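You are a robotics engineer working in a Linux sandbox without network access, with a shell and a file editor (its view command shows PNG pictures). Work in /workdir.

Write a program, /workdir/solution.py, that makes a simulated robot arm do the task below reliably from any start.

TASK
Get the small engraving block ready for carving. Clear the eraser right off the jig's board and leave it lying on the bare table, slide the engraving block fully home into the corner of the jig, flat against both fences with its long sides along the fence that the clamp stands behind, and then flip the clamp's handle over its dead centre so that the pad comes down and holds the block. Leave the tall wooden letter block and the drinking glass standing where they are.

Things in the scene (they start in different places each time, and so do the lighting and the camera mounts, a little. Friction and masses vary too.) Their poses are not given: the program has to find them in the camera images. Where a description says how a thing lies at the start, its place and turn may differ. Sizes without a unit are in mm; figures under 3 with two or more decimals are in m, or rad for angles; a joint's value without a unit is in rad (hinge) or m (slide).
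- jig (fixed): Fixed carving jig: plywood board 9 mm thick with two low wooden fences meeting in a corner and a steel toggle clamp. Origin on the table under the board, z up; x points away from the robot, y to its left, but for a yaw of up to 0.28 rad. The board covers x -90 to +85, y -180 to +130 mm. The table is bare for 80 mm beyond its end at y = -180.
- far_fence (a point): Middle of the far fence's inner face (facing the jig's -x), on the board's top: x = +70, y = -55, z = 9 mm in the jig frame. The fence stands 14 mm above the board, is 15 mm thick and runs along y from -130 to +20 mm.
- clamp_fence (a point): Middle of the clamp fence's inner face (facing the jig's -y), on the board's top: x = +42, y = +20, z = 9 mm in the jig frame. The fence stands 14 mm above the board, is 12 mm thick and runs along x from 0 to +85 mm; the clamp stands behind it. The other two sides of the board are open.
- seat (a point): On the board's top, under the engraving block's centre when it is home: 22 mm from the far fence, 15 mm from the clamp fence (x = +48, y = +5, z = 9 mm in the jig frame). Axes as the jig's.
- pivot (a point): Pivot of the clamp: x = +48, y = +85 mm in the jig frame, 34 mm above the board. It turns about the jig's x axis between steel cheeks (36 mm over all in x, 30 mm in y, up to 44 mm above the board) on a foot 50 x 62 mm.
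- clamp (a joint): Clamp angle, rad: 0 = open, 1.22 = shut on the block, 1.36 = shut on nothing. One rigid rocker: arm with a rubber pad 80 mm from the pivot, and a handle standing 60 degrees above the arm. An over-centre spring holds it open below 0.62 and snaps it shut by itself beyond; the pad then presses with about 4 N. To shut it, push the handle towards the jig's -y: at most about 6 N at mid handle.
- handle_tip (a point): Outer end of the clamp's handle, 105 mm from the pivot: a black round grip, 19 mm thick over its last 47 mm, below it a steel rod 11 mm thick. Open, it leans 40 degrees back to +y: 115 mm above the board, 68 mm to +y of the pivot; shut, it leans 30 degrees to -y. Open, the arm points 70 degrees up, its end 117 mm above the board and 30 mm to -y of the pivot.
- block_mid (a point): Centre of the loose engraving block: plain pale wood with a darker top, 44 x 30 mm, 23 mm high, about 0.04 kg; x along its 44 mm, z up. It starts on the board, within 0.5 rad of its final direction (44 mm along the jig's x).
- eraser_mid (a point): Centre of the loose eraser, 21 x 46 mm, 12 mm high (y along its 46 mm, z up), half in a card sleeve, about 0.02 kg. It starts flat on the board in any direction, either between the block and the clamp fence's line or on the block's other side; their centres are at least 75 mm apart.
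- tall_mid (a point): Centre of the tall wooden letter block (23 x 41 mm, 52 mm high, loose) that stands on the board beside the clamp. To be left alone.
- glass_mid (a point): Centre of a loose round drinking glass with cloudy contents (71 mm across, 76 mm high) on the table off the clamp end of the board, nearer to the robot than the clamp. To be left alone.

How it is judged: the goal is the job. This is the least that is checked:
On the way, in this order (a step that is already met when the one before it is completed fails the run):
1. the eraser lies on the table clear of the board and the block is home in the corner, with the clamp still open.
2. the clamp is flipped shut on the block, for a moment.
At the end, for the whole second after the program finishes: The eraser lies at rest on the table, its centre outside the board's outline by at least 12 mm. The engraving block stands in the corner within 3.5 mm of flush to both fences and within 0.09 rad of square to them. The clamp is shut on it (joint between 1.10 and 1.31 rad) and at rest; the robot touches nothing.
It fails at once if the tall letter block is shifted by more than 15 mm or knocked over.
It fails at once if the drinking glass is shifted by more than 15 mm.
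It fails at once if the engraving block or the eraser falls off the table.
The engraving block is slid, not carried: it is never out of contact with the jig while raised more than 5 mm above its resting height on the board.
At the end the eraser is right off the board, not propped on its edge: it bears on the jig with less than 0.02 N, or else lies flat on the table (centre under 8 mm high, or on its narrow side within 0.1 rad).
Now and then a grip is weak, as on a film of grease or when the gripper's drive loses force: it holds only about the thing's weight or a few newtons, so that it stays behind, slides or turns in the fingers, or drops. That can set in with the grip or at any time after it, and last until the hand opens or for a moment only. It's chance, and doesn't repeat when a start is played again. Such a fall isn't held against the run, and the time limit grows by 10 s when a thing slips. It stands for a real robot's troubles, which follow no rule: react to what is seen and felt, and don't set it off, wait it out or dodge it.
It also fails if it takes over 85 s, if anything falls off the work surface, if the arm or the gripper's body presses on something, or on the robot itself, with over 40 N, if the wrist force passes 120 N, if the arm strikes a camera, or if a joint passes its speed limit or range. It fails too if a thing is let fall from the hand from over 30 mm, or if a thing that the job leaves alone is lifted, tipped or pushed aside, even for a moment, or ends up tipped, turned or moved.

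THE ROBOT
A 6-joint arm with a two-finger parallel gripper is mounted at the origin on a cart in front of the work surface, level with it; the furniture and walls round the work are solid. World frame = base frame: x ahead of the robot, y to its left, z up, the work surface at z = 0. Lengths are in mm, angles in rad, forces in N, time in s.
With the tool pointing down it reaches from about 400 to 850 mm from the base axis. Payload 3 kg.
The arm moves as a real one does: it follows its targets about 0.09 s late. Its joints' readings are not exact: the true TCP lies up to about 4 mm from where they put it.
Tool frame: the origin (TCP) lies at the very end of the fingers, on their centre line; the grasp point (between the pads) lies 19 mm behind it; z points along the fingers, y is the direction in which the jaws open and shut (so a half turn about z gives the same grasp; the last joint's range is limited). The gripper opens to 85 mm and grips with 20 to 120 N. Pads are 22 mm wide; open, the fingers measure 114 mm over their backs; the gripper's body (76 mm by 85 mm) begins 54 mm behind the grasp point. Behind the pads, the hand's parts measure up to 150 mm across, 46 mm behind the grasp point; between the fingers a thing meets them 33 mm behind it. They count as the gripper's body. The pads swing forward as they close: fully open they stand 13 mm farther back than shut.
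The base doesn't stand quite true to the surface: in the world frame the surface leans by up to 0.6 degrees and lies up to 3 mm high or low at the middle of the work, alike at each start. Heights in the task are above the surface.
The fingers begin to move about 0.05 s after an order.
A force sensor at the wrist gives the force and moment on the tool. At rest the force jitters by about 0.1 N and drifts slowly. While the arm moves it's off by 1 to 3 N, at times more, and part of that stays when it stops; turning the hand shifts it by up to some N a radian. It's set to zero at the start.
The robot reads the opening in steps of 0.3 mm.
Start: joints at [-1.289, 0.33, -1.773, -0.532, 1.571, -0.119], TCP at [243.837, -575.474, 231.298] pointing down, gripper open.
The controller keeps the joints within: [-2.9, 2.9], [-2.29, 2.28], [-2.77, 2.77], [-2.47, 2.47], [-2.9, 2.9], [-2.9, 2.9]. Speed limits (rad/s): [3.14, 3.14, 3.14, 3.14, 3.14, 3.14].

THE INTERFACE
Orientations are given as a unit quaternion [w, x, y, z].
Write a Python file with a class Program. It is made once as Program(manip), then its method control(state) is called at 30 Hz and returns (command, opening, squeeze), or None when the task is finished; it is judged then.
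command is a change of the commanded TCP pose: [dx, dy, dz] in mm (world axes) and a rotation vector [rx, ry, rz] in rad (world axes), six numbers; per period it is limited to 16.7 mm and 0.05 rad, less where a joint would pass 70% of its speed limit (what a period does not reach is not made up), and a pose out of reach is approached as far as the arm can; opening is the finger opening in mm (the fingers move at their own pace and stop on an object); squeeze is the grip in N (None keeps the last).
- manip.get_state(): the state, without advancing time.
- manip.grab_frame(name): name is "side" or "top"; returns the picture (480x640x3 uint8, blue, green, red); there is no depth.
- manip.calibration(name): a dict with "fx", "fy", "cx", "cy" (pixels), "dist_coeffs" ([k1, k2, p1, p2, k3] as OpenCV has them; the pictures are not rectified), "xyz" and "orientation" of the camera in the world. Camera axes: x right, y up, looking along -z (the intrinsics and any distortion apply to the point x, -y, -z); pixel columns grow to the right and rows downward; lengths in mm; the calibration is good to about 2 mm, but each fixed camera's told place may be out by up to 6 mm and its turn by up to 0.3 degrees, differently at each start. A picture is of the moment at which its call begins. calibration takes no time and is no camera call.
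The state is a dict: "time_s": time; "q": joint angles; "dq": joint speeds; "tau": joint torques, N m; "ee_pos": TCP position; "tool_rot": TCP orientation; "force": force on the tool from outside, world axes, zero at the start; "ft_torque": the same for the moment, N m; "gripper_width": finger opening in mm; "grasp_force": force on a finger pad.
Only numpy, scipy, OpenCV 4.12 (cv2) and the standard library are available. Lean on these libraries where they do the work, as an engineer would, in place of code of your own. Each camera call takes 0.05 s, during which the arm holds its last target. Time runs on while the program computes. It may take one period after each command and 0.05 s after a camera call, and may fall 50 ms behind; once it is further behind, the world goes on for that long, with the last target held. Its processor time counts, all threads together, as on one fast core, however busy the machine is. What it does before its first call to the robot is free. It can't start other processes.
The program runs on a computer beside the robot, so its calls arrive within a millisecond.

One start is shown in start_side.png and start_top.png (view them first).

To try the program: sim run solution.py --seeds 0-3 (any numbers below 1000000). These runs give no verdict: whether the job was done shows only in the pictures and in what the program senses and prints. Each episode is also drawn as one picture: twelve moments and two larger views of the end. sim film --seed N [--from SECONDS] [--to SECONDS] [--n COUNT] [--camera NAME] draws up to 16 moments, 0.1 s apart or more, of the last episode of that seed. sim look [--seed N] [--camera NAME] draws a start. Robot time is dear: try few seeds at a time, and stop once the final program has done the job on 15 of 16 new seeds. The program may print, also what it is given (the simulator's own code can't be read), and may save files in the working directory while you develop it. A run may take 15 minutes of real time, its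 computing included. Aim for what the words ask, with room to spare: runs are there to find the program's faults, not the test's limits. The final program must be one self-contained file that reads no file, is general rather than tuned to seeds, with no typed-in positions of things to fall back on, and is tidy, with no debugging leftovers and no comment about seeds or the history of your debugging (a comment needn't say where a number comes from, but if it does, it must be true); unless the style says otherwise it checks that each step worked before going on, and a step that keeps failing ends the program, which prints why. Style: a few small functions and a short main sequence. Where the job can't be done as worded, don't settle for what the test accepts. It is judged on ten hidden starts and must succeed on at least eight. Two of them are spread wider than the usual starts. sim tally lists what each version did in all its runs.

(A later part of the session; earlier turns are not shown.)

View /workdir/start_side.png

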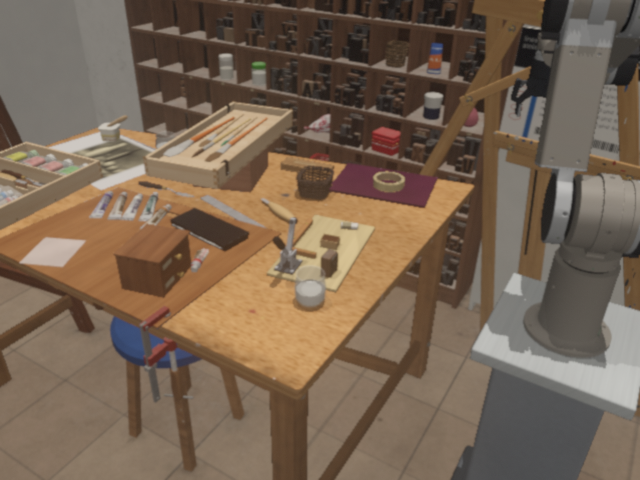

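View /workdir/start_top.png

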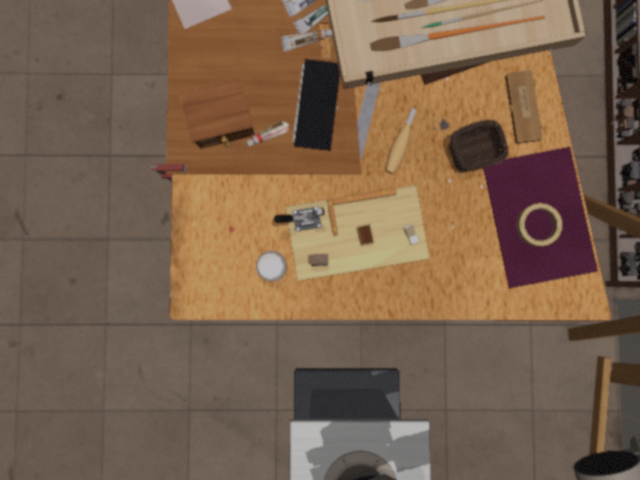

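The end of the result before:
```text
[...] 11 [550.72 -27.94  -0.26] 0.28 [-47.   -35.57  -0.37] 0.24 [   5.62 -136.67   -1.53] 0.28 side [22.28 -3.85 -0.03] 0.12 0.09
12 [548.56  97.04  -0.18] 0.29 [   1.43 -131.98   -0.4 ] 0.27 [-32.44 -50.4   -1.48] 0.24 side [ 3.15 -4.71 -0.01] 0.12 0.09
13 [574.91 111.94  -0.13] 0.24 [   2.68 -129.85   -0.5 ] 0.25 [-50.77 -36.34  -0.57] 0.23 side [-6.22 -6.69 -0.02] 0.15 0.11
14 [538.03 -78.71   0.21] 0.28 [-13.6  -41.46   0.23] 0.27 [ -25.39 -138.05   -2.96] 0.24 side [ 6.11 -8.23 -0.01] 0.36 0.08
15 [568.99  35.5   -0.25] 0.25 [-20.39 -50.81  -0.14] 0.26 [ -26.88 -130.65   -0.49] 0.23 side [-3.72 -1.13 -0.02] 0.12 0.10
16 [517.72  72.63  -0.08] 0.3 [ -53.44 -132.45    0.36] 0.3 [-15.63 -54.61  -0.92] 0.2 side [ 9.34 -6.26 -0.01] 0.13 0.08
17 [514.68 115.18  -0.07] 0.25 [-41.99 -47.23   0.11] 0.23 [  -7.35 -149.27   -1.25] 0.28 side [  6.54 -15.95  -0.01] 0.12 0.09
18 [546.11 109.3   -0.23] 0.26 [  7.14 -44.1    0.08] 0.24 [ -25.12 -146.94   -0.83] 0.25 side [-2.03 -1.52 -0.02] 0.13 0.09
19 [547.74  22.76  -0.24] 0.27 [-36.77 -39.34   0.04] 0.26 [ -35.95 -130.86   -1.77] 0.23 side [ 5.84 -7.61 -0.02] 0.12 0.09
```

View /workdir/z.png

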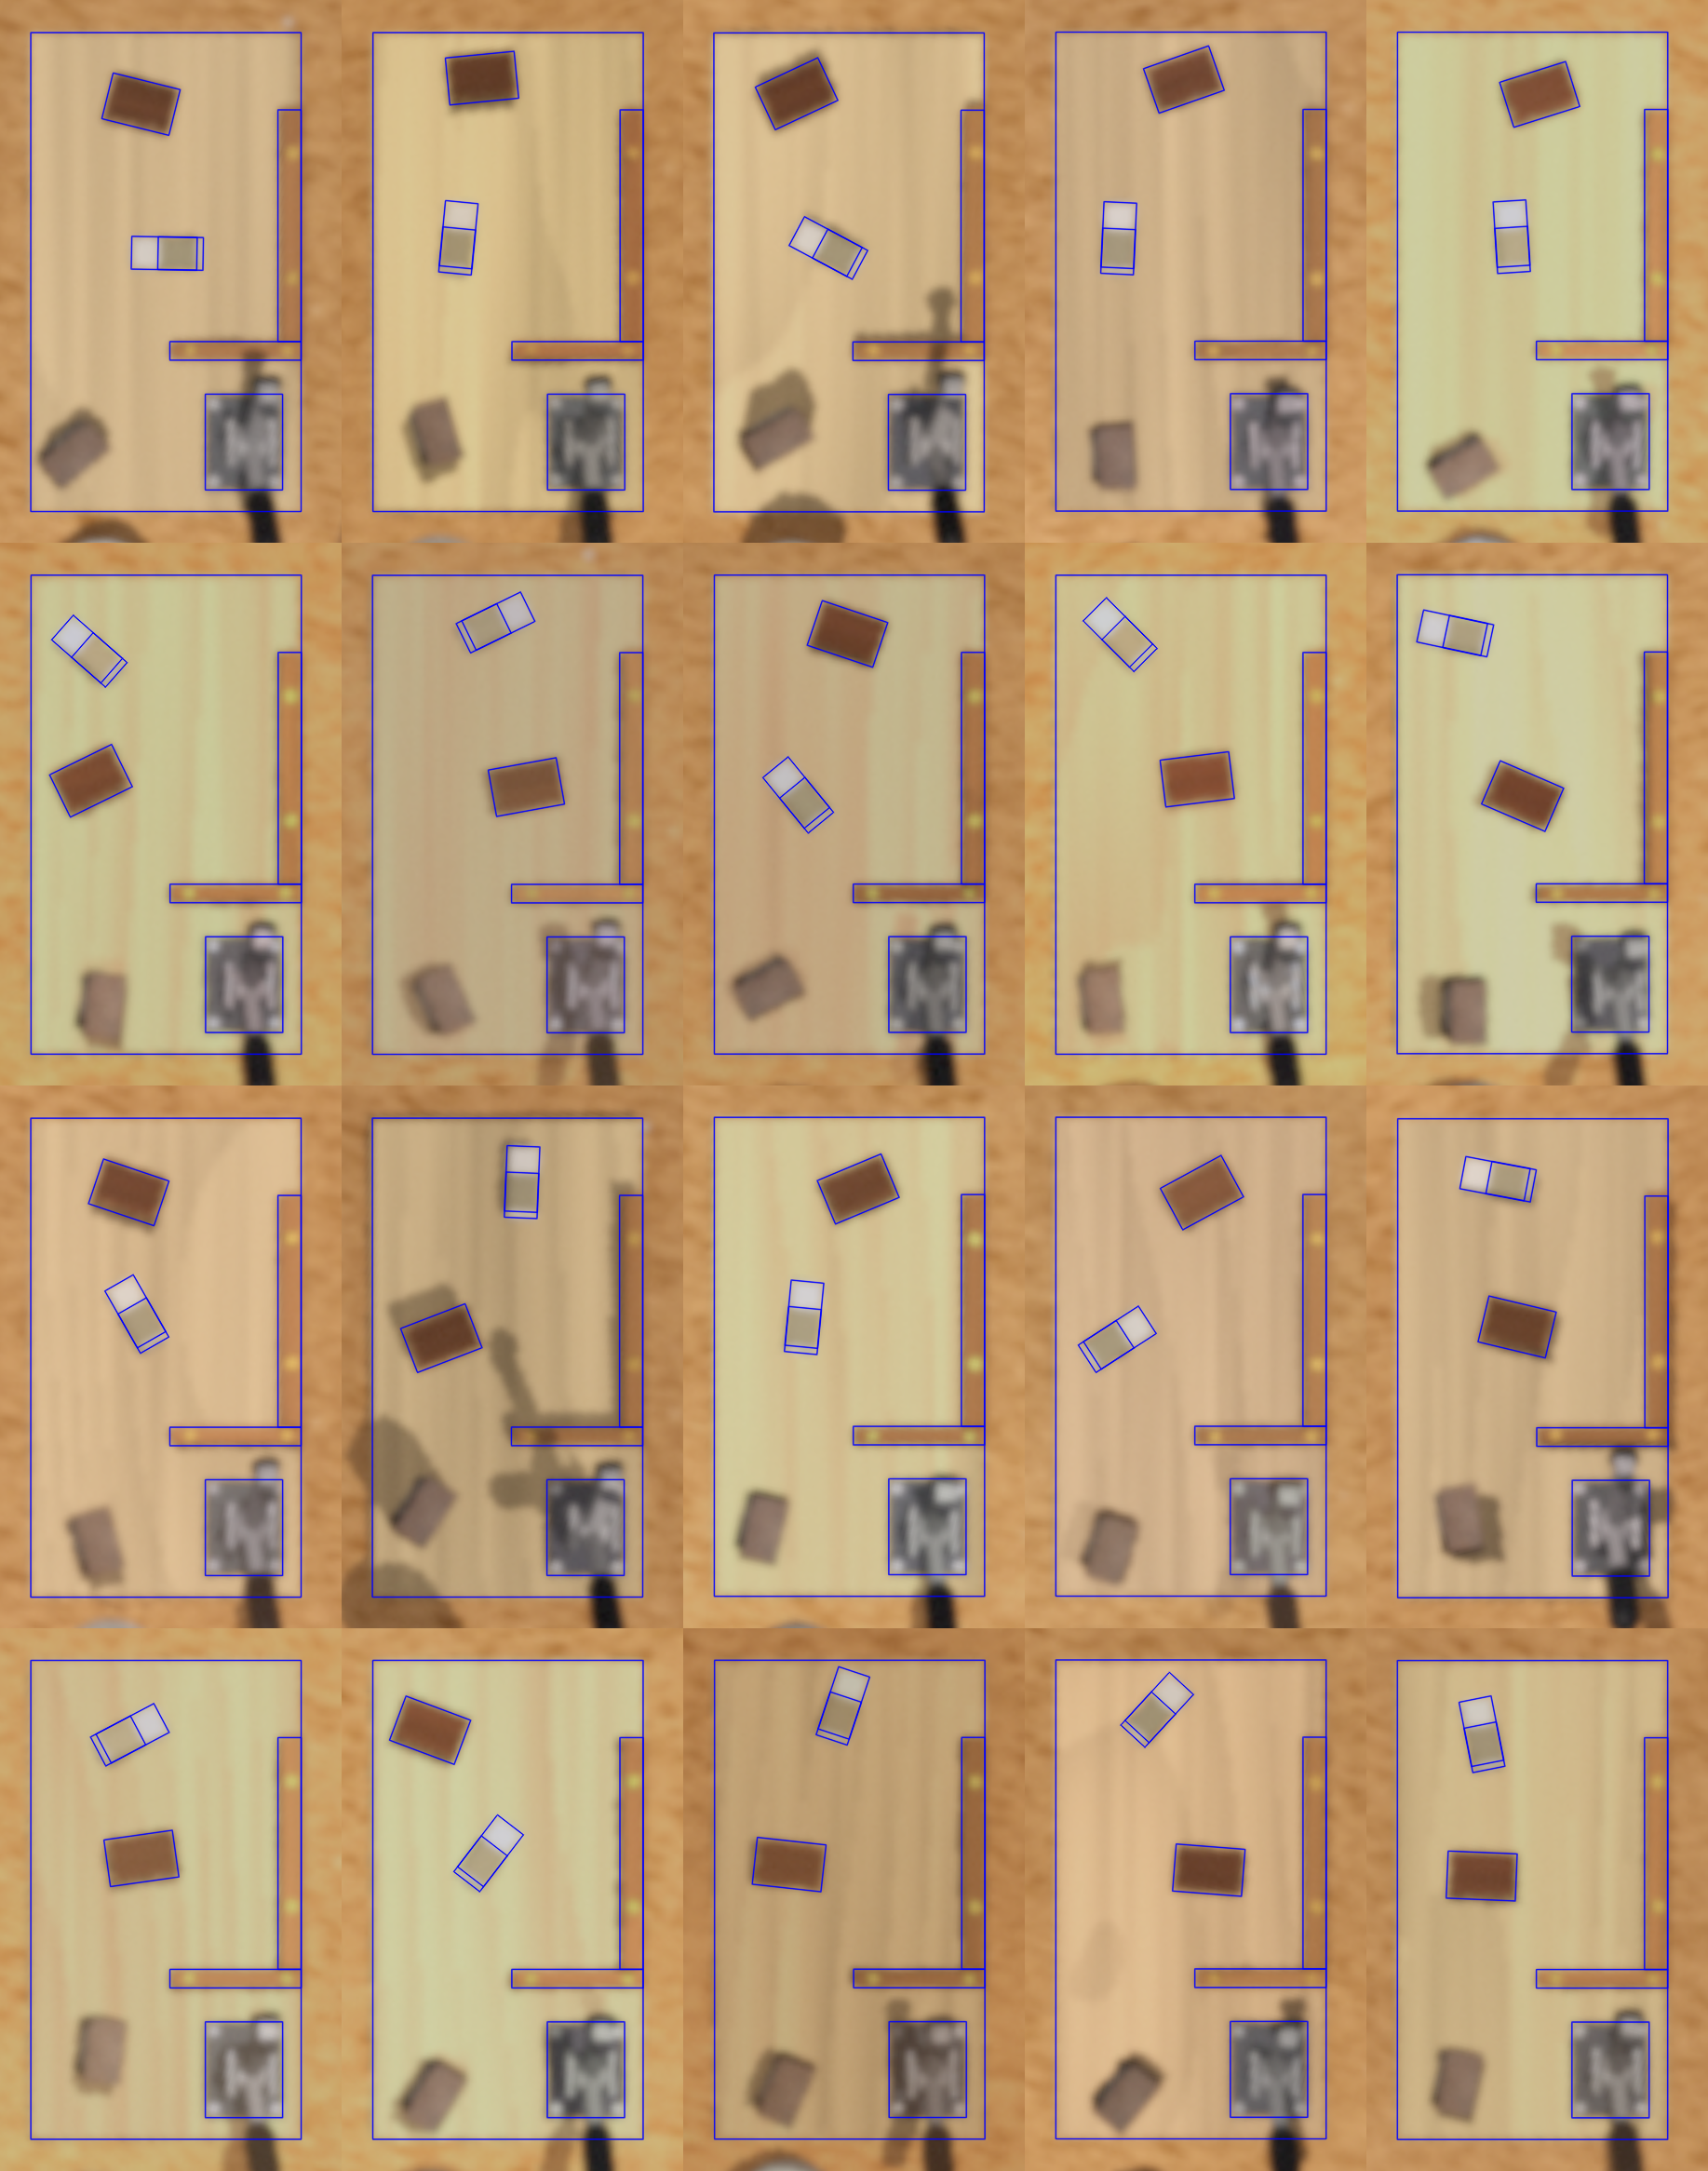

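```bash
cd /workdir; cat vis.py > exp.py; cat >> exp.py <<'E'

import pickle
DT=1/30
class Program:
    def __init__(s,m):
        s.m=m; s.st=m.get_state(); s.open=85; s.log=[]; s.g=s.run(); s.tag=''
        s.p=s.st['ee_pos'].copy(); s.r=rotation(s.st['tool_rot'])
    def control(s,st):
        s.st=st; s.log.append((s.tag,st,s.p.copy()))
        c=next(s.g,None)
        if c is None: pickle.dump(s.log,open('log.pkl','wb'))
        return c
    def step(s,p,r):
        c=np.r_[p-s.p,(r*s.r.inv()).as_rotvec()]; s.p=p; s.r=r
        return c,s.open,30
    def wait(s,t):
        for _ in range(round(t/DT)): yield s.step(s.p,s.r)
    def move(s,p,yaw,lean=0,v=300):
        s.tag='move'
        p=s.R.apply(p)+s.o; r=s.R*Rotation.from_euler('xzx',[np.pi,yaw,lean])
        p0,r0=s.p,s.r; w=(r*r0.inv()).as_rotvec(); d=np.linalg.norm(p-p0)
        n=int(max(d/v*1.57,np.linalg.norm(w)*1.57/1.3,np.sqrt(d*5/1500),.1)/DT)+1
        for k in range(1,n+1):
            u=(1-np.cos(np.pi*k/n))/2
            yield s.step(p0+u*(p-p0),Rotation.from_rotvec(u*w)*r0)
        s.tag='settle'
        yield from s.wait(.3)
        print('move err',np.round(s.st['ee_pos']-s.p,2),round((rotation(s.st['tool_rot'])*s.r.inv()).magnitude(),4),np.round(s.st['force'],1),np.round(s.st['q'],2))
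    def touch(s,d,v,name):
        s.tag=name
        d=s.R.apply(d); f0=s.st['force'].copy()
        for k in range(int(45/v/DT)):
            yield s.step(s.p+d*v*DT,s.r)
            if (f0-s.st['force'])@d>5: break
        q=s.R.inv().apply(s.st['ee_pos']-s.o)
        print(name,np.round(q,2),round(s.st['time_s'],2))
        yield s.step(s.st['ee_pos']-d*1,s.r)
        yield from s.wait(.2)
        return q
    def run(s):
        v=View([s.m.grab_frame('top') for _ in range(2)],s.m.calibration('top'))
        j,_=find_jig(v); s.R=Rotation.from_euler('z',j[2]); s.o=np.r_[j[:2],0]
        s.open=0; H=-np.pi/2
        yield from s.move([-20,-212,120],H)
        yield from s.move([-20,-212,16],H)
        q=yield from s.touch([0,0,-1],15,'z'); z=q[2]
        yield from s.move([-20,-212,z+4],H)
        yield from s.touch([0,1,0],20,'y side')
        yield from s.move([-20,-212,z+4],0)
        yield from s.touch([0,1,0],20,'y back')
        s.open=14
        yield from s.move([-20,-215,z+4],0)
        yield from s.touch([0,1,0],20,'y back 14')
        s.open=0
        yield from s.move([-20,-212,z+50],H)
        yield from s.move([-118,-212,z+50],H)
        yield from s.move([-118,5,z+50],H)
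        yield from s.move([-118,5,z+10],H)
        q=yield from s.touch([0,0,-1],25,'z2');z=q[2]
        yield from s.move([-118,5,z+4],H)
        yield from s.touch([1,0,0],20,'x back')
        yield from s.move([-118,5,z+50],H)
        yield from s.move([35,-60,z+50],H)
        yield from s.move([35,-60,z+19],H)
        q=yield from s.touch([0,0,-1],15,'z board');z=q[2]
        yield from s.move([35,-60,z+4],H)
        yield from s.touch([1,0,0],20,'fence x')
        yield from s.move([35,-20,z+4],H)
        yield from s.touch([0,1,0],20,'fence y')
        yield from s.move([35,-30,z+4],H)
        s.open=14
        yield from s.move([35,-30,z+100],H)
        yield from s.wait(.5)
E
sim run exp.py --seeds 3; python3 -c "
import pickle,numpy as np
np.set_printoptions(precision=1,suppress=True,linewidth=200)
L=pickle.load(open('log.pkl','rb'))
import itertools
for t,g in itertools.groupby(L,lambda l:l[0]):
    g=list(g)
    if t in('move','settle'):continue
    F=np.array([x[1]['force'] for x in g]);print(t,len(g));print(F.T[:,:12]);print(F.T[:,-16:])
print(np.array([l[1]['gripper_width'] for l in L[:40]]))
"
```

```text
seed 3: ran (33.24 s, 0.14 s of it while the program computed)
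  peaks (forces smoothed over 0.04 s; joint_speed as a share of its limit): {'wrist_N': 71.12, 'joint_speed': 0.42}
  printed:
    move err [-0.1   0.08  0.58] 0.0003 [-0.1 -0.6 -0.3] [-0.37  0.42 -2.11 -0.96  1.57  1.15]
    move err [ 2.22 -1.13  2.16] 0.0052 [-0.  -0.3 -0. ] [-0.37  0.73 -2.13 -1.29  1.57  1.15]
    z [ -21.82 -211.41   -0.28] 5.44
    move err [-0.9   0.15 -0.4 ] 0.0018 [-0.   0.  -0.2] [-0.37  0.77 -2.13 -1.32  1.57  1.15]
    y side [ -20.05 -187.63    4.35] 7.44
    move err [0.32 0.69 1.91] 0.0039 [-0.3 -0.2 -0.3] [-0.37  0.76 -2.13 -1.32  1.57 -0.42]
    y back [ -20.29 -183.29    3.8 ] 11.41
    move err [0.64 1.06 2.06] 0.0047 [-0.3  0.   0. ] [-0.38  0.76 -2.12 -1.32  1.57 -0.43]
    y back 14 [ -20.9  -190.34    2.73] 13.61
    move err [-0.52  0.44  0.18] 0.0033 [-0.4 -0.5 -0.6] [-0.37  0.62 -2.14 -1.19  1.57  1.15]
    move err [ 0.63 -0.62  0.73] 0.0024 [-0.3  0.4 -0.2] [-0.46  0.53 -2.44 -1.4   1.57  1.07]
    move err [-0.09 -0.7   1.25] 0.0023 [ 0.1 -0.5 -0.1] [ 0.    0.51 -2.53 -1.47  1.57  1.53]
    move err [-0.07 -0.15  0.98] 0.0006 [ 0.1 -0.2 -0.3] [ 0.    0.7  -2.52 -1.65  1.57  1.53]
    z2 [-117.68    4.84   -1.33] 19.64
    move err [ 1.95 -0.18  1.07] 0.0039 [-0.5 -0.3 -0.3] [ 0.    0.74 -2.51 -1.68  1.57  1.53]
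    x back [-95.42   4.91   3.02] 21.54
    move err [1.38 0.83 1.22] 0.003 [-0.3 -0.1 -0. ] [ 0.01  0.52 -2.52 -1.48  1.57  1.53]
    move err [-0.44  0.4   1.32] 0.0016 [-0.1 -0.1 -0.3] [-0.09  0.67 -2.03 -1.12  1.57  1.43]
    move err [-0.41 -0.24  0.22] 0.0022 [-0.1  0.2 -0.5] [-0.09  0.75 -2.02 -1.2   1.57  1.43]
    z board [ 35.2  -60.29   8.79] 25.07
    move err [ 0.72 -0.29 -0.23] 0.0022 [-0.2  0.2 -0.2] [-0.09  0.77 -2.02 -1.22  1.57  1.43]
    fence x [ 57.84 -60.98  13.24] 26.98
    move err [-0.04 -0.03  0.19] 0.0024 [ 0.2 -0.5 -0.4] [-0.03  0.77 -2.02 -1.21  1.57  1.5 ]
    fence y [35.63 12.24 14.79] 29.64
    move err [-0.02 -0.13  0.14] 0.0021 [-0.  -0.3 -0.3] [-0.04  0.77 -2.02 -1.22  1.57  1.48]
    move err [-1.05 -0.03 -0.62] 0.0017 [ 0.3 -0.2 -0.4] [-0.04  0.51 -2.01 -0.95  1.57  1.48]
seed 3 drawn, picture: /workdir/pics/film_23_3.png
1 run
 1
[[0.]
 [0.]
 [0.]]
[[0.]
 [0.]
 [0.]]
z 41
[[ 0.6  0.2  0.  -0.3 -0.1 -0.1 -0.4 -0.2  0.2 -0.4 -0.1  0.2]
 [-0.7 -0.5 -0.  -0.2  0.2 -0.   0.2  0.1 -0.1  0.4  0.   0.1]
 [ 0.6  0.8 -0.1  0.2  0.3 -0.2 -0.2  0.  -0.  -0.1 -0.1 -0.3]]
[[  0.1  -0.3   0.3   0.1   0.4  -0.1   0.3   0.1 -13.4 -28.6  -3.4   0.2   0.1   0.2   0.2   0.4]
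 [ -0.5  -0.4  -0.5  -0.1  -0.3  -0.2  -0.3  -0.3   5.8   7.9   0.2  -0.3  -0.3  -0.2  -0.3  -0.3]
 [ -0.4  -0.5   0.1  -0.5  -0.4  -0.1  -0.2  -0.   16.9  33.    3.5  -0.3  -0.2  -0.1  -0.3  -0.2]]
y side 47
[[-0.  -0.1 -0.1 -0.6 -0.  -0.3 -0.2 -0.2  0.5 -0.  -0.2 -0.2]
 [-0.1 -0.2 -0.3 -0.5  0.   0.1 -0.2  0.1  0.3 -0.3 -0.5 -0.4]
 [-0.5 -0.3 -0.1  0.  -0.5 -0.3 -0.6 -0.9 -0.6 -0.5 -0.2  0. ]]
[[ -0.3   0.2   0.6  -0.1  -0.3  -0.2  -0.3  -0.    0.2   2.1   1.1  -0.2  -0.9  -1.2  -1.4  -1.2]
 [ -0.5  -0.   -0.3  -0.3  -0.7  -0.7  -0.4  -0.2 -11.5 -11.8 -10.5  -9.4  -8.8  -8.4  -8.2  -8.1]
 [ -0.6  -0.3  -0.6  -0.6  -0.7  -0.1  -0.1  -0.7  -2.9  -4.7  -8.3  -9.1  -8.8  -8.7  -8.1  -8.1]]
y back 53
[[-0.2 -0.2 -0.4 -0.3 -0.3 -0.1 -0.2 -0.4 -0.4 -0.3  0.1  0.1]
 [-0.3 -0.3 -0.1 -0.2  0.2  0.2  0.2  0.1  0.1 -0.2 -0.8 -0.7]
 [ 0.1  0.1 -0.3 -0.1 -0.1 -0.2 -0.3 -0.  -0.1 -0.2 -0.3 -0.2]]
[[ -0.   -0.3   0.1  -0.7  -0.4  -0.2  -0.3  -0.1   2.2   4.3   4.5   4.5   4.5   4.4   4.5   4.5]
 [ -0.8   0.    0.    0.   -0.1  -0.1  -0.3   0.1  -8.9 -14.8 -14.7 -14.8 -15.  -14.8 -14.8 -14.8]
 [ -0.3  -0.7  -0.   -0.2  -0.8  -0.9  -0.3  -0.1  -6.2 -10.7 -11.2 -11.2 -11.  -11.1 -11.  -11.1]]
y back 14 47
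[[-0.3 -0.3 -0.5 -0.1 -0.3 -0.4 -0.5 -0.3 -0.2 -0.2  0.1 -0.1]
 [-0.1 -0.2  0.  -0.3 -0.2 -0.2  0.   0.1 -0.1 -0.3 -0.7  0. ]
 [-0.1 -0.3 -0.2 -0.1 -0.2 -0.3 -0.2 -0.2 -0.3 -0.5 -0.2 -0.3]]
[[-0.5  0.5 -0.1 -0.1  0.   0.1 -0.6 -0.6  3.5  5.   1.1  0.1 -0.2 -0.3  0.   0.3]
 [-0.3 -0.7 -1.5 -1.6 -2.4 -2.7 -1.6 -0.5 -8.7 -8.9 -7.3 -7.2 -7.3 -7.2 -7.4 -7.3]
 [ 0.3  0.6  1.   1.6  2.6  3.2  0.5 -1.1 -7.6 -8.4 -6.7 -6.7 -6.4 -6.4 -7.1 -7.4]]
z2 24
[[-0.1 -0.  -0.1  0.4  0.  -0.2  0.3 -0.1 -0.2  0.1 -0.4  0.3]
 [-0.2 -0.3 -0.6 -0.2 -0.5 -0.4 -0.5 -0.5 -0.6 -0.6 -0.3 -0.4]
 [-0.  -0.5  0.  -0.1  0.3  0.3 -0.5 -0.  -0.  -0.1  0.  -0.4]]
[[ -0.2   0.1  -0.4   0.3   0.5   0.8   0.4  -0.1 -28.4 -50.3 -51.8  -0.4   3.7   3.3   3.8   4. ]
 [ -0.6  -0.6  -0.3  -0.4  -0.8  -0.3  -0.1  -0.   -1.2  -1.6  -1.8  -0.4  -0.3  -0.4   0.1   0.2]
 [ -0.   -0.1   0.   -0.4  -0.7  -0.3   0.1   0.9  47.4  70.9  59.5  -0.3   3.1   3.4   3.6   3.9]]
x back 44
[[-0.3 -0.4 -0.2 -0.2  0.1 -0.3 -0.1 -0.1  0.3 -0.1 -0.5 -0.6]
 [-0.3 -0.2 -0.4 -0.3 -0.3 -0.4 -0.3 -0.5  0.1 -0.1 -0.6 -0.9]
 [-0.3 -0.2 -0.4 -0.5 -0.3  0.4 -0.3 -0.5  0.3 -0.5 -0.1 -0.5]]
[[ -0.1  -0.   -0.3  -0.4  -0.   -0.3   0.1  -4.7 -15.6 -22.6 -23.5 -24.3 -24.4 -24.2 -24.2 -24.4]
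 [ -0.1  -0.1  -0.   -0.4  -0.    0.2   0.4  -0.1   0.1  -0.1  -0.6  -0.6  -0.6  -0.6  -0.6  -0.6]
 [ -0.3  -0.5  -0.8  -0.3  -0.1  -0.2   0.1   1.   12.6  20.2  12.8   8.7   8.4   8.2   8.3   8.3]]
z board 29
[[-0.  -0.1 -0.2 -0.3 -0.2 -0.1 -0.4  0.2  0.1  0.5  0.3  0. ]
 [ 0.   0.2 -0.3 -0.2 -0.3 -0.1 -0.   0.  -0.5 -0.4 -0.8 -0.6]
 [-0.2  0.7  0.3 -0.2  0.3 -0.1  0.2  0.2  0.  -0.   0.1 -0.1]]
[[  0.    0.2   0.    0.1   0.    0.    0.1   0.  -18.7 -31.7 -32.6 -32.7 -32.5 -32.5 -32.5 -32.6]
 [ -0.2  -0.   -0.   -0.2  -0.1   0.5   0.3   0.6   1.2   0.6   0.4   0.5   0.3   0.6   0.5   0.4]
 [ -0.3  -0.7   0.   -0.2  -0.1  -0.2   0.2   2.8  24.4  36.4  33.4  33.4  33.6  33.4  33.5  33.5]]
fence x 44
[[-0.1  0.3  0.3 -0.5  0.   0.   0.1 -0.  -0.  -0.7 -0.4  0.2]
 [-0.   0.1 -0.3 -0.1 -0.5 -0.7 -0.4  0.4 -0.4  0.   0.8  0.3]
 [ 0.1  0.2 -0.2 -0.7 -0.2 -0.9 -1.2 -1.2 -0.7 -0.9 -0.5 -0.3]]
[[  0.   -0.2   0.4   0.5  -0.    0.1   0.1   0.1  -8.5 -15.8 -15.7 -16.  -15.9 -15.9 -15.7 -15.9]
 [ -0.4  -0.4  -0.2  -0.3  -0.1  -0.2  -0.1   0.1  -3.5  -4.3  -4.3  -4.4  -4.4  -4.3  -4.4  -4.3]
 [  0.   -0.4  -0.6  -0.1  -0.2  -0.2  -0.3  -0.4   3.1  10.3  11.3  11.3  11.2  11.1  11.2  11.3]]
fence y 59
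[[ 0.2  0.2  0.2 -0.1  0.3  0.2  0.5  0.5  0.1  0.1  0.1  0. ]
 [-0.5 -0.8 -0.7 -0.6 -0.7 -0.6 -0.4 -0.3 -0.6 -0.8 -0.5 -0. ]
 [-0.5 -0.4 -0.5 -0.3 -0.5 -0.5 -1.  -0.7 -0.6 -0.9 -0.5 -0.5]]
[[  0.1   0.3   0.4   0.1  -0.1  -0.2  -0.1   0.2  -0.5  -1.   -0.4  -1.8  -2.7  -2.3  -2.7  -2.8]
 [ -0.3  -0.4  -0.   -0.1  -0.5  -0.4   0.2  -5.  -14.4 -13.8 -13.2 -13.2 -13.2 -13.4 -13.4 -13.3]
 [  0.3   0.4   0.   -0.4  -0.3  -0.2  -0.3  -0.5  -0.4   0.9   6.4  11.1  13.1  12.7  13.3  13.7]]
[85.4 85.4 84.1 80.  75.6 70.9 66.1 61.4 56.6 51.5 46.4 41.4 36.3 30.8 25.4 20.3 14.9  9.8  4.7  0.7  0.   0.   0.   0.   0.   0.   0.   0.   0.   0.   0.   0.   0.   0.   0.   0.   0.   0.   0.
  0. ]
```

```bash
cd /workdir; python3 -c "
import pickle,numpy as np
np.set_printoptions(precision=2,suppress=True,linewidth=200)
L=pickle.load(open('log.pkl','rb'))
for t,s,p in L:
  if 3.7<s['time_s']<6.6 or 7.2<s['time_s']<8.2 or 19.3<s['time_s']<20.3: print(t,round(s['time_s'],2),p,s['ee_pos']-p,s['force'])
"; sim film --seed 3 --from 26 --to 33 --n 4 --camera side
```

View /workdir/pics/film_23_3.png

```text
move 3.71 [ 549.41 -135.77   68.  ] [ 4.8  -1.83 25.6 ] [0.64 0.39 0.79]
move 3.74 [ 549.41 -135.77   58.97] [ 4.81 -1.84 26.2 ] [ 0.32 -0.15  1.62]
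move 3.77 [ 549.41 -135.77   50.21] [ 4.81 -1.84 26.13] [ 0.79 -0.29  0.92]
move 3.81 [ 549.41 -135.77   42.  ] [ 4.78 -1.83 25.39] [ 1.51  0.97 -0.09]
move 3.84 [ 549.41 -135.77   34.58] [ 4.72 -1.8  23.99] [ 0.48 -0.4  -0.41]
move 3.88 [ 549.41 -135.77   28.17] [ 4.64 -1.78 21.98] [-0.48  0.41 -0.93]
move 3.91 [ 549.41 -135.77   22.97] [ 4.44 -1.7  19.35] [ 0.7   1.11 -0.22]
move 3.94 [ 549.41 -135.77   19.14] [ 4.01 -1.53 16.09] [-0.07  0.96 -0.17]
move 3.98 [ 549.41 -135.77   16.79] [ 3.46 -1.31 12.37] [-0.06 -1.4  -0.19]
move 4.01 [ 549.41 -135.77   16.  ] [ 2.92 -1.1   8.38] [ 0.32 -0.89 -1.02]
settle 4.04 [ 549.41 -135.77   16.  ] [ 2.49 -0.93  5.06] [ 0.38 -0.79 -1.45]
settle 4.08 [ 549.41 -135.77   16.  ] [ 2.2  -0.94  3.19] [-0.53 -0.34 -0.99]
settle 4.11 [ 549.41 -135.77   16.  ] [ 2.06 -1.06  2.36] [-0.04 -0.33 -0.32]
settle 4.14 [ 549.41 -135.77   16.  ] [ 2.07 -1.07  2.09] [ 0.08 -0.31 -0.38]
settle 4.17 [ 549.41 -135.77   16.  ] [ 2.12 -1.1   2.06] [ 0.04 -0.18 -0.14]
settle 4.21 [ 549.41 -135.77   16.  ] [ 2.18 -1.12  2.12] [ 0.11 -0.2  -0.01]
settle 4.24 [ 549.41 -135.77   16.  ] [ 2.21 -1.13  2.15] [ 0.1  -0.13 -0.08]
settle 4.28 [ 549.41 -135.77   16.  ] [ 2.22 -1.13  2.16] [ 0.12 -0.28  0.05]
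settle 4.31 [ 549.41 -135.77   16.  ] [ 2.22 -1.13  2.16] [-0.03 -0.35 -0.02]
z 4.34 [ 549.41 -135.77   15.5 ] [ 2.17 -1.12  2.64] [ 0.63 -0.7   0.62]
z 4.38 [ 549.41 -135.77   15.  ] [ 1.83 -0.98  2.87] [ 0.22 -0.46  0.78]
z 4.41 [ 549.41 -135.77   14.5 ] [ 1.49 -0.85  2.83] [ 0.01 -0.01 -0.09]
z 4.44 [ 549.41 -135.77   14.  ] [ 1.2  -0.73  2.68] [-0.34 -0.16  0.15]
z 4.47 [ 549.41 -135.77   13.5 ] [ 0.99 -0.65  2.55] [-0.13  0.18  0.28]
z 4.51 [ 549.41 -135.77   13.  ] [ 0.8  -0.58  2.41] [-0.08 -0.02 -0.17]
z 4.54 [ 549.41 -135.77   12.5 ] [ 0.67 -0.52  2.3 ] [-0.39  0.16 -0.2 ]
z 4.58 [ 549.41 -135.77   12.  ] [ 0.55 -0.48  2.2 ] [-0.17  0.07  0.01]
z 4.61 [ 549.41 -135.77   11.5 ] [ 0.46 -0.44  2.12] [ 0.19 -0.09 -0.01]
z 4.64 [ 549.41 -135.77   11.  ] [ 0.36 -0.4   2.04] [-0.38  0.37 -0.08]
z 4.67 [ 549.41 -135.77   10.5 ] [ 0.25 -0.36  1.96] [-0.09  0.03 -0.11]
z 4.71 [ 549.41 -135.77   10.  ] [ 0.16 -0.33  1.89] [ 0.19  0.12 -0.27]
z 4.74 [ 549.41 -135.77    9.5 ] [ 0.06 -0.29  1.82] [-0.02  0.01 -0.34]
z 4.78 [ 549.41 -135.77    9.  ] [-0.04 -0.25  1.76] [-0.37 -0.13 -0.44]
z 4.81 [ 549.41 -135.77    8.5 ] [-0.13 -0.21  1.69] [-0.03  0.17 -0.45]
z 4.84 [ 549.41 -135.77    8.  ] [-0.24 -0.17  1.62] [-0.14  0.35 -0.59]
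z 4.88 [ 549.41 -135.77    7.5 ] [-0.34 -0.13  1.56] [ 0.14  0.51 -0.42]
z 4.91 [ 549.41 -135.77    7.  ] [-0.44 -0.09  1.49] [-0.29  0.44 -0.49]
z 4.94 [ 549.41 -135.77    6.5 ] [-0.54 -0.05  1.42] [-0.4  -0.15 -0.5 ]
z 4.97 [ 549.41 -135.77    6.  ] [-0.65 -0.01  1.36] [-0.38 -0.01 -0.36]
z 5.01 [ 549.41 -135.77    5.5 ] [-0.75  0.03  1.29] [ 0.08 -0.25 -0.3 ]
z 5.04 [ 549.41 -135.77    5.  ] [-0.86  0.07  1.22] [ 0.23 -0.17 -0.47]
z 5.08 [ 549.41 -135.77    4.5 ] [-0.97  0.11  1.16] [ 0.87 -0.71 -0.17]
z 5.11 [ 549.41 -135.77    4.  ] [-1.07  0.16  1.09] [ 0.29 -0.82 -0.24]
z 5.14 [ 549.41 -135.77    3.5 ] [-1.19  0.2   1.02] [ 0.18 -0.2  -0.05]
z 5.17 [ 549.41 -135.77    3.  ] [-1.3   0.25  0.95] [ 0.09 -0.53 -0.41]
z 5.21 [ 549.41 -135.77    2.5 ] [-1.41  0.29  0.88] [-0.27 -0.42 -0.48]
z 5.24 [ 549.41 -135.77    2.  ] [-1.52  0.33  0.81] [ 0.25 -0.5   0.1 ]
z 5.28 [ 549.41 -135.77    1.5 ] [-1.64  0.38  0.74] [ 0.14 -0.07 -0.53]
z 5.31 [ 549.41 -135.77    1.  ] [-1.76  0.42  0.67] [ 0.4  -0.31 -0.42]
z 5.34 [ 549.41 -135.77    0.5 ] [-1.87  0.47  0.6 ] [-0.1  -0.18 -0.11]
z 5.38 [ 549.41 -135.77    0.  ] [-2.    0.52  0.53] [ 0.26 -0.28 -0.18]
z 5.41 [ 549.41 -135.77   -0.5 ] [-2.12  0.57  0.46] [ 0.13 -0.27 -0.02]
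z 5.44 [ 549.41 -135.77   -1.  ] [-1.84  0.5   0.72] [-13.36   5.82  16.87]
z 5.47 [ 547.57 -135.27    0.72] [ 0.16 -0.   -1.1 ] [-28.59   7.93  32.98]
z 5.51 [ 547.57 -135.27    0.72] [ 0.36 -0.13 -0.91] [-3.4   0.19  3.55]
z 5.54 [ 547.57 -135.27    0.72] [ 0.47 -0.16 -0.81] [ 0.23 -0.35 -0.31]
z 5.58 [ 547.57 -135.27    0.72] [ 0.5  -0.17 -0.77] [ 0.13 -0.29 -0.17]
z 5.61 [ 547.57 -135.27    0.72] [ 0.53 -0.18 -0.75] [ 0.24 -0.19 -0.14]
z 5.64 [ 547.57 -135.27    0.72] [ 0.54 -0.19 -0.73] [ 0.25 -0.31 -0.33]
z 5.67 [ 547.57 -135.27    0.72] [ 0.55 -0.19 -0.72] [ 0.4  -0.32 -0.23]
move 5.71 [ 547.84 -135.34    1.16] [ 0.27 -0.11 -1.17] [ 0.2  -0.12 -0.24]
move 5.74 [ 548.49 -135.52    2.22] [-0.37  0.06 -2.22] [ 0.24 -0.07 -0.25]
move 5.78 [ 549.14 -135.7     3.28] [-1.03  0.24 -3.25] [ 0.2  -0.17 -1.6 ]
move 5.81 [ 549.41 -135.77    3.72] [-0.94  0.17 -2.92] [-0.24 -0.08 -0.78]
settle 5.84 [ 549.41 -135.77    3.72] [-0.49 -0.01 -1.82] [-0.13 -0.69  0.42]
settle 5.88 [ 549.41 -135.77    3.72] [-0.53  0.01 -1.34] [-0.22  0.25 -0.31]
settle 5.91 [ 549.41 -135.77    3.72] [-0.73  0.09 -1.18] [-0.58 -0.02 -0.63]
settle 5.94 [ 549.41 -135.77    3.72] [-0.83  0.13 -1.04] [-0.01  0.11 -0.66]
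settle 5.97 [ 549.41 -135.77    3.72] [-0.86  0.14 -0.87] [ 0.2  -0.01 -0.56]
settle 6.01 [ 549.41 -135.77    3.72] [-0.87  0.14 -0.72] [-0.27 -0.07 -0.64]
settle 6.04 [ 549.41 -135.77    3.72] [-0.88  0.15 -0.59] [-0.22 -0.19 -0.27]
settle 6.08 [ 549.41 -135.77    3.72] [-0.89  0.15 -0.49] [-0.01 -0.17 -0.31]
settle 6.11 [ 549.41 -135.77    3.72] [-0.9   0.15 -0.4 ] [-0.03  0.01 -0.2 ]
y side 6.14 [ 549.38 -135.1     3.72] [-0.87 -0.51 -0.32] [-0.01 -0.09 -0.54]
y side 6.17 [ 549.35 -134.44    3.72] [-0.81 -1.19 -0.22] [-0.1  -0.16 -0.35]
y side 6.21 [ 549.31 -133.77    3.72] [-0.71 -1.88 -0.06] [-0.13 -0.33 -0.11]
y side 6.24 [ 549.28 -133.11    3.72] [-0.56 -2.42  0.11] [-0.59 -0.47  0.  ]
y side 6.28 [ 549.25 -132.44    3.72] [-0.33 -2.61  0.27] [-0.05  0.   -0.52]
y side 6.31 [ 549.22 -131.77    3.72] [-0.09 -2.7   0.42] [-0.26  0.11 -0.28]
y side 6.34 [ 549.19 -131.11    3.72] [ 0.17 -2.73  0.56] [-0.17 -0.16 -0.56]
y side 6.38 [ 549.15 -130.44    3.72] [ 0.43 -2.75  0.69] [-0.16  0.13 -0.86]
y side 6.41 [ 549.12 -129.78    3.72] [ 0.68 -2.76  0.82] [ 0.51  0.31 -0.56]
y side 6.44 [ 549.09 -129.11    3.72] [ 0.92 -2.76  0.93] [-0.01 -0.31 -0.48]
y side 6.47 [ 549.06 -128.44    3.72] [ 1.17 -2.78  1.04] [-0.16 -0.55 -0.16]
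y side 6.51 [ 549.03 -127.78    3.72] [ 1.4  -2.79  1.14] [-0.19 -0.44  0.01]
y side 6.54 [ 548.99 -127.11    3.72] [ 1.63 -2.82  1.24] [-0.31 -0.16 -0.37]
y side 6.58 [ 548.96 -126.45    3.72] [ 1.56 -2.74  1.17] [ 0.08 -0.1   0.23]
y side 7.21 [ 548.35 -113.79    3.72] [ 0.03 -1.93  0.52] [ 0.21 -0.03 -0.34]
y side 7.24 [ 548.32 -113.13    3.72] [ 0.03 -1.93  0.53] [ 0.58 -0.33 -0.62]
y side 7.28 [ 548.29 -112.46    3.72] [ 0.03 -1.93  0.53] [-0.12 -0.33 -0.55]
y side 7.31 [ 548.26 -111.8     3.72] [ 0.03 -1.93  0.54] [-0.27 -0.73 -0.73]
y side 7.34 [ 548.22 -111.13    3.72] [ 0.03 -1.93  0.54] [-0.16 -0.65 -0.1 ]
y side 7.38 [ 548.19 -110.46    3.72] [ 0.03 -1.94  0.54] [-0.26 -0.41 -0.15]
y side 7.41 [ 548.16 -109.8     3.72] [ 0.03 -1.93  0.55] [-0.02 -0.2  -0.73]
y side 7.44 [ 548.13 -109.13    3.72] [ 0.06 -2.3   0.63] [  0.21 -11.5   -2.92]
y side 7.47 [ 548.24 -112.43    4.35] [-0.12  1.02  0.06] [  2.06 -11.8   -4.71]
y side 7.51 [ 548.24 -112.43    4.35] [-0.09  0.99  0.2 ] [  1.11 -10.49  -8.26]
y side 7.54 [ 548.24 -112.43    4.35] [-0.03  0.97  0.34] [-0.18 -9.42 -9.08]
y side 7.58 [ 548.24 -112.43    4.35] [0.01 0.97 0.44] [-0.95 -8.78 -8.81]
y side 7.61 [ 548.24 -112.43    4.35] [0.04 0.96 0.49] [-1.16 -8.42 -8.71]
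y side 7.64 [ 548.24 -112.43    4.35] [0.05 0.96 0.52] [-1.36 -8.24 -8.12]
y side 7.67 [ 548.24 -112.43    4.35] [0.05 0.96 0.53] [-1.21 -8.07 -8.11]
move 7.71 [ 548.24 -112.45    4.35] [0.06 0.98 0.53] [-1.29 -8.09 -8.03]
move 7.74 [ 548.24 -112.5     4.35] [0.05 1.03 0.53] [-1.18 -8.19 -8.19]
move 7.78 [ 548.24 -112.59    4.35] [0.05 1.11 0.53] [-1.17 -8.3  -8.23]
move 7.81 [ 548.25 -112.71    4.35] [0.05 1.24 0.54] [-1.13 -8.74 -8.  ]
move 7.84 [ 548.26 -112.87    4.34] [0.05 1.4  0.55] [-0.03 -8.62 -7.71]
move 7.88 [ 548.27 -113.06    4.34] [0.05 1.6  0.57] [ 1.51 -8.43 -6.65]
move 7.91 [ 548.28 -113.29    4.33] [0.06 1.82 0.59] [ 2.56 -8.06 -6.39]
move 7.94 [ 548.29 -113.55    4.32] [0.07 2.08 0.61] [ 3.87 -7.67 -5.41]
move 7.97 [ 548.31 -113.84    4.32] [0.07 2.37 0.63] [ 5.2  -7.79 -5.54]
move 8.01 [ 548.32 -114.16    4.31] [0.07 2.68 0.66] [ 7.13 -8.62 -4.91]
move 8.04 [ 548.34 -114.51    4.3 ] [0.06 3.02 0.68] [ 6.75 -9.02 -3.74]
move 8.07 [ 548.36 -114.89    4.29] [0.06 3.39 0.71] [ 9.92 -9.9  -3.65]
move 8.11 [ 548.38 -115.3     4.28] [0.05 3.79 0.73] [  9.23 -10.71  -1.81]
move 8.14 [ 548.4  -115.74    4.26] [0.05 4.22 0.76] [ 11.68 -11.2   -2.62]
move 8.18 [ 548.43 -116.2     4.25] [0.03 4.67 0.78] [ 11.7  -12.53  -1.71]
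z2 19.31 [441.08  76.26   3.89] [-0.02 -0.15  2.69] [ 0.31 -0.47 -0.47]
z2 19.34 [441.08  76.26   3.05] [-0.04 -0.15  2.64] [-0.15 -0.47 -0.01]
z2 19.38 [441.08  76.26   2.22] [-0.04 -0.15  2.6 ] [-0.18 -0.63 -0.01]
z2 19.41 [441.08  76.26   1.39] [-0.04 -0.15  2.58] [ 0.08 -0.64 -0.13]
z2 19.44 [441.08  76.26   0.55] [-0.05 -0.15  2.56] [-0.38 -0.32  0.03]
z2 19.48 [441.08  76.26  -0.28] [-0.05 -0.15  2.54] [ 0.3  -0.38 -0.39]
z2 19.51 [441.08  76.26  -1.11] [-0.04 -0.15  2.54] [ 0.51 -0.77 -0.67]
z2 19.54 [441.08  76.26  -1.95] [-0.03 -0.15  2.53] [ 0.76 -0.27 -0.27]
z2 19.57 [441.08  76.26  -2.78] [-0.03 -0.15  2.53] [ 0.36 -0.1   0.09]
z2 19.61 [441.08  76.26  -3.61] [-0.03 -0.15  2.53] [-0.12 -0.04  0.95]
z2 19.64 [441.08  76.26  -4.45] [ 0.33 -0.14  3.11] [-28.41  -1.21  47.37]
z2 19.68 [441.41  76.12  -0.33] [ 0.24  0.   -1.12] [-50.3   -1.58  70.93]
z2 19.71 [441.41  76.12  -0.33] [ 0.27  0.01 -1.07] [-51.83  -1.83  59.49]
z2 19.74 [441.41  76.12  -0.33] [ 0.67 -0.04 -0.71] [-0.38 -0.42 -0.27]
z2 19.77 [441.41  76.12  -0.33] [ 0.52 -0.05 -0.74] [ 3.7  -0.34  3.08]
z2 19.81 [441.41  76.12  -0.33] [ 0.4  -0.04 -0.75] [ 3.3  -0.36  3.37]
z2 19.84 [441.41  76.12  -0.33] [ 0.37 -0.04 -0.75] [3.78 0.11 3.58]
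z2 19.88 [441.41  76.12  -0.33] [ 0.35 -0.05 -0.75] [3.98 0.21 3.94]
move 19.91 [441.36  76.14   0.11] [ 0.29 -0.06 -1.19] [3.21 0.1  4.13]
move 19.94 [441.24  76.19   1.17] [ 0.25 -0.12 -2.21] [0.66 0.02 0.85]
move 19.98 [441.13  76.24   2.23] [ 0.26 -0.17 -2.96] [-0.58 -0.01 -0.25]
move 20.01 [441.08  76.26   2.67] [ 0.54 -0.18 -2.52] [-0.36  0.26 -0.37]
settle 20.04 [441.08  76.26   2.67] [ 0.96 -0.18 -1.41] [-0.41 -0.17 -0.19]
settle 20.07 [441.08  76.26   2.67] [ 1.33 -0.18 -0.49] [-0.03  0.14 -0.44]
settle 20.11 [441.08  76.26   2.67] [ 1.58 -0.18  0.1 ] [-0.09 -0.64 -0.81]
settle 20.14 [441.08  76.26   2.67] [ 1.74 -0.18  0.47] [-0.23 -0.4  -0.71]
settle 20.18 [441.08  76.26   2.67] [ 1.82 -0.18  0.69] [-0.07 -0.39 -0.73]
settle 20.21 [441.08  76.26   2.67] [ 1.87 -0.18  0.83] [-0.24 -0.33 -0.29]
settle 20.24 [441.08  76.26   2.67] [ 1.91 -0.18  0.93] [-0.28 -0.27 -0.48]
settle 20.27 [441.08  76.26   2.67] [ 1.93 -0.18  1.  ] [-0.31 -0.25 -0.34]
picture: /workdir/pics/part_0_3.png
```

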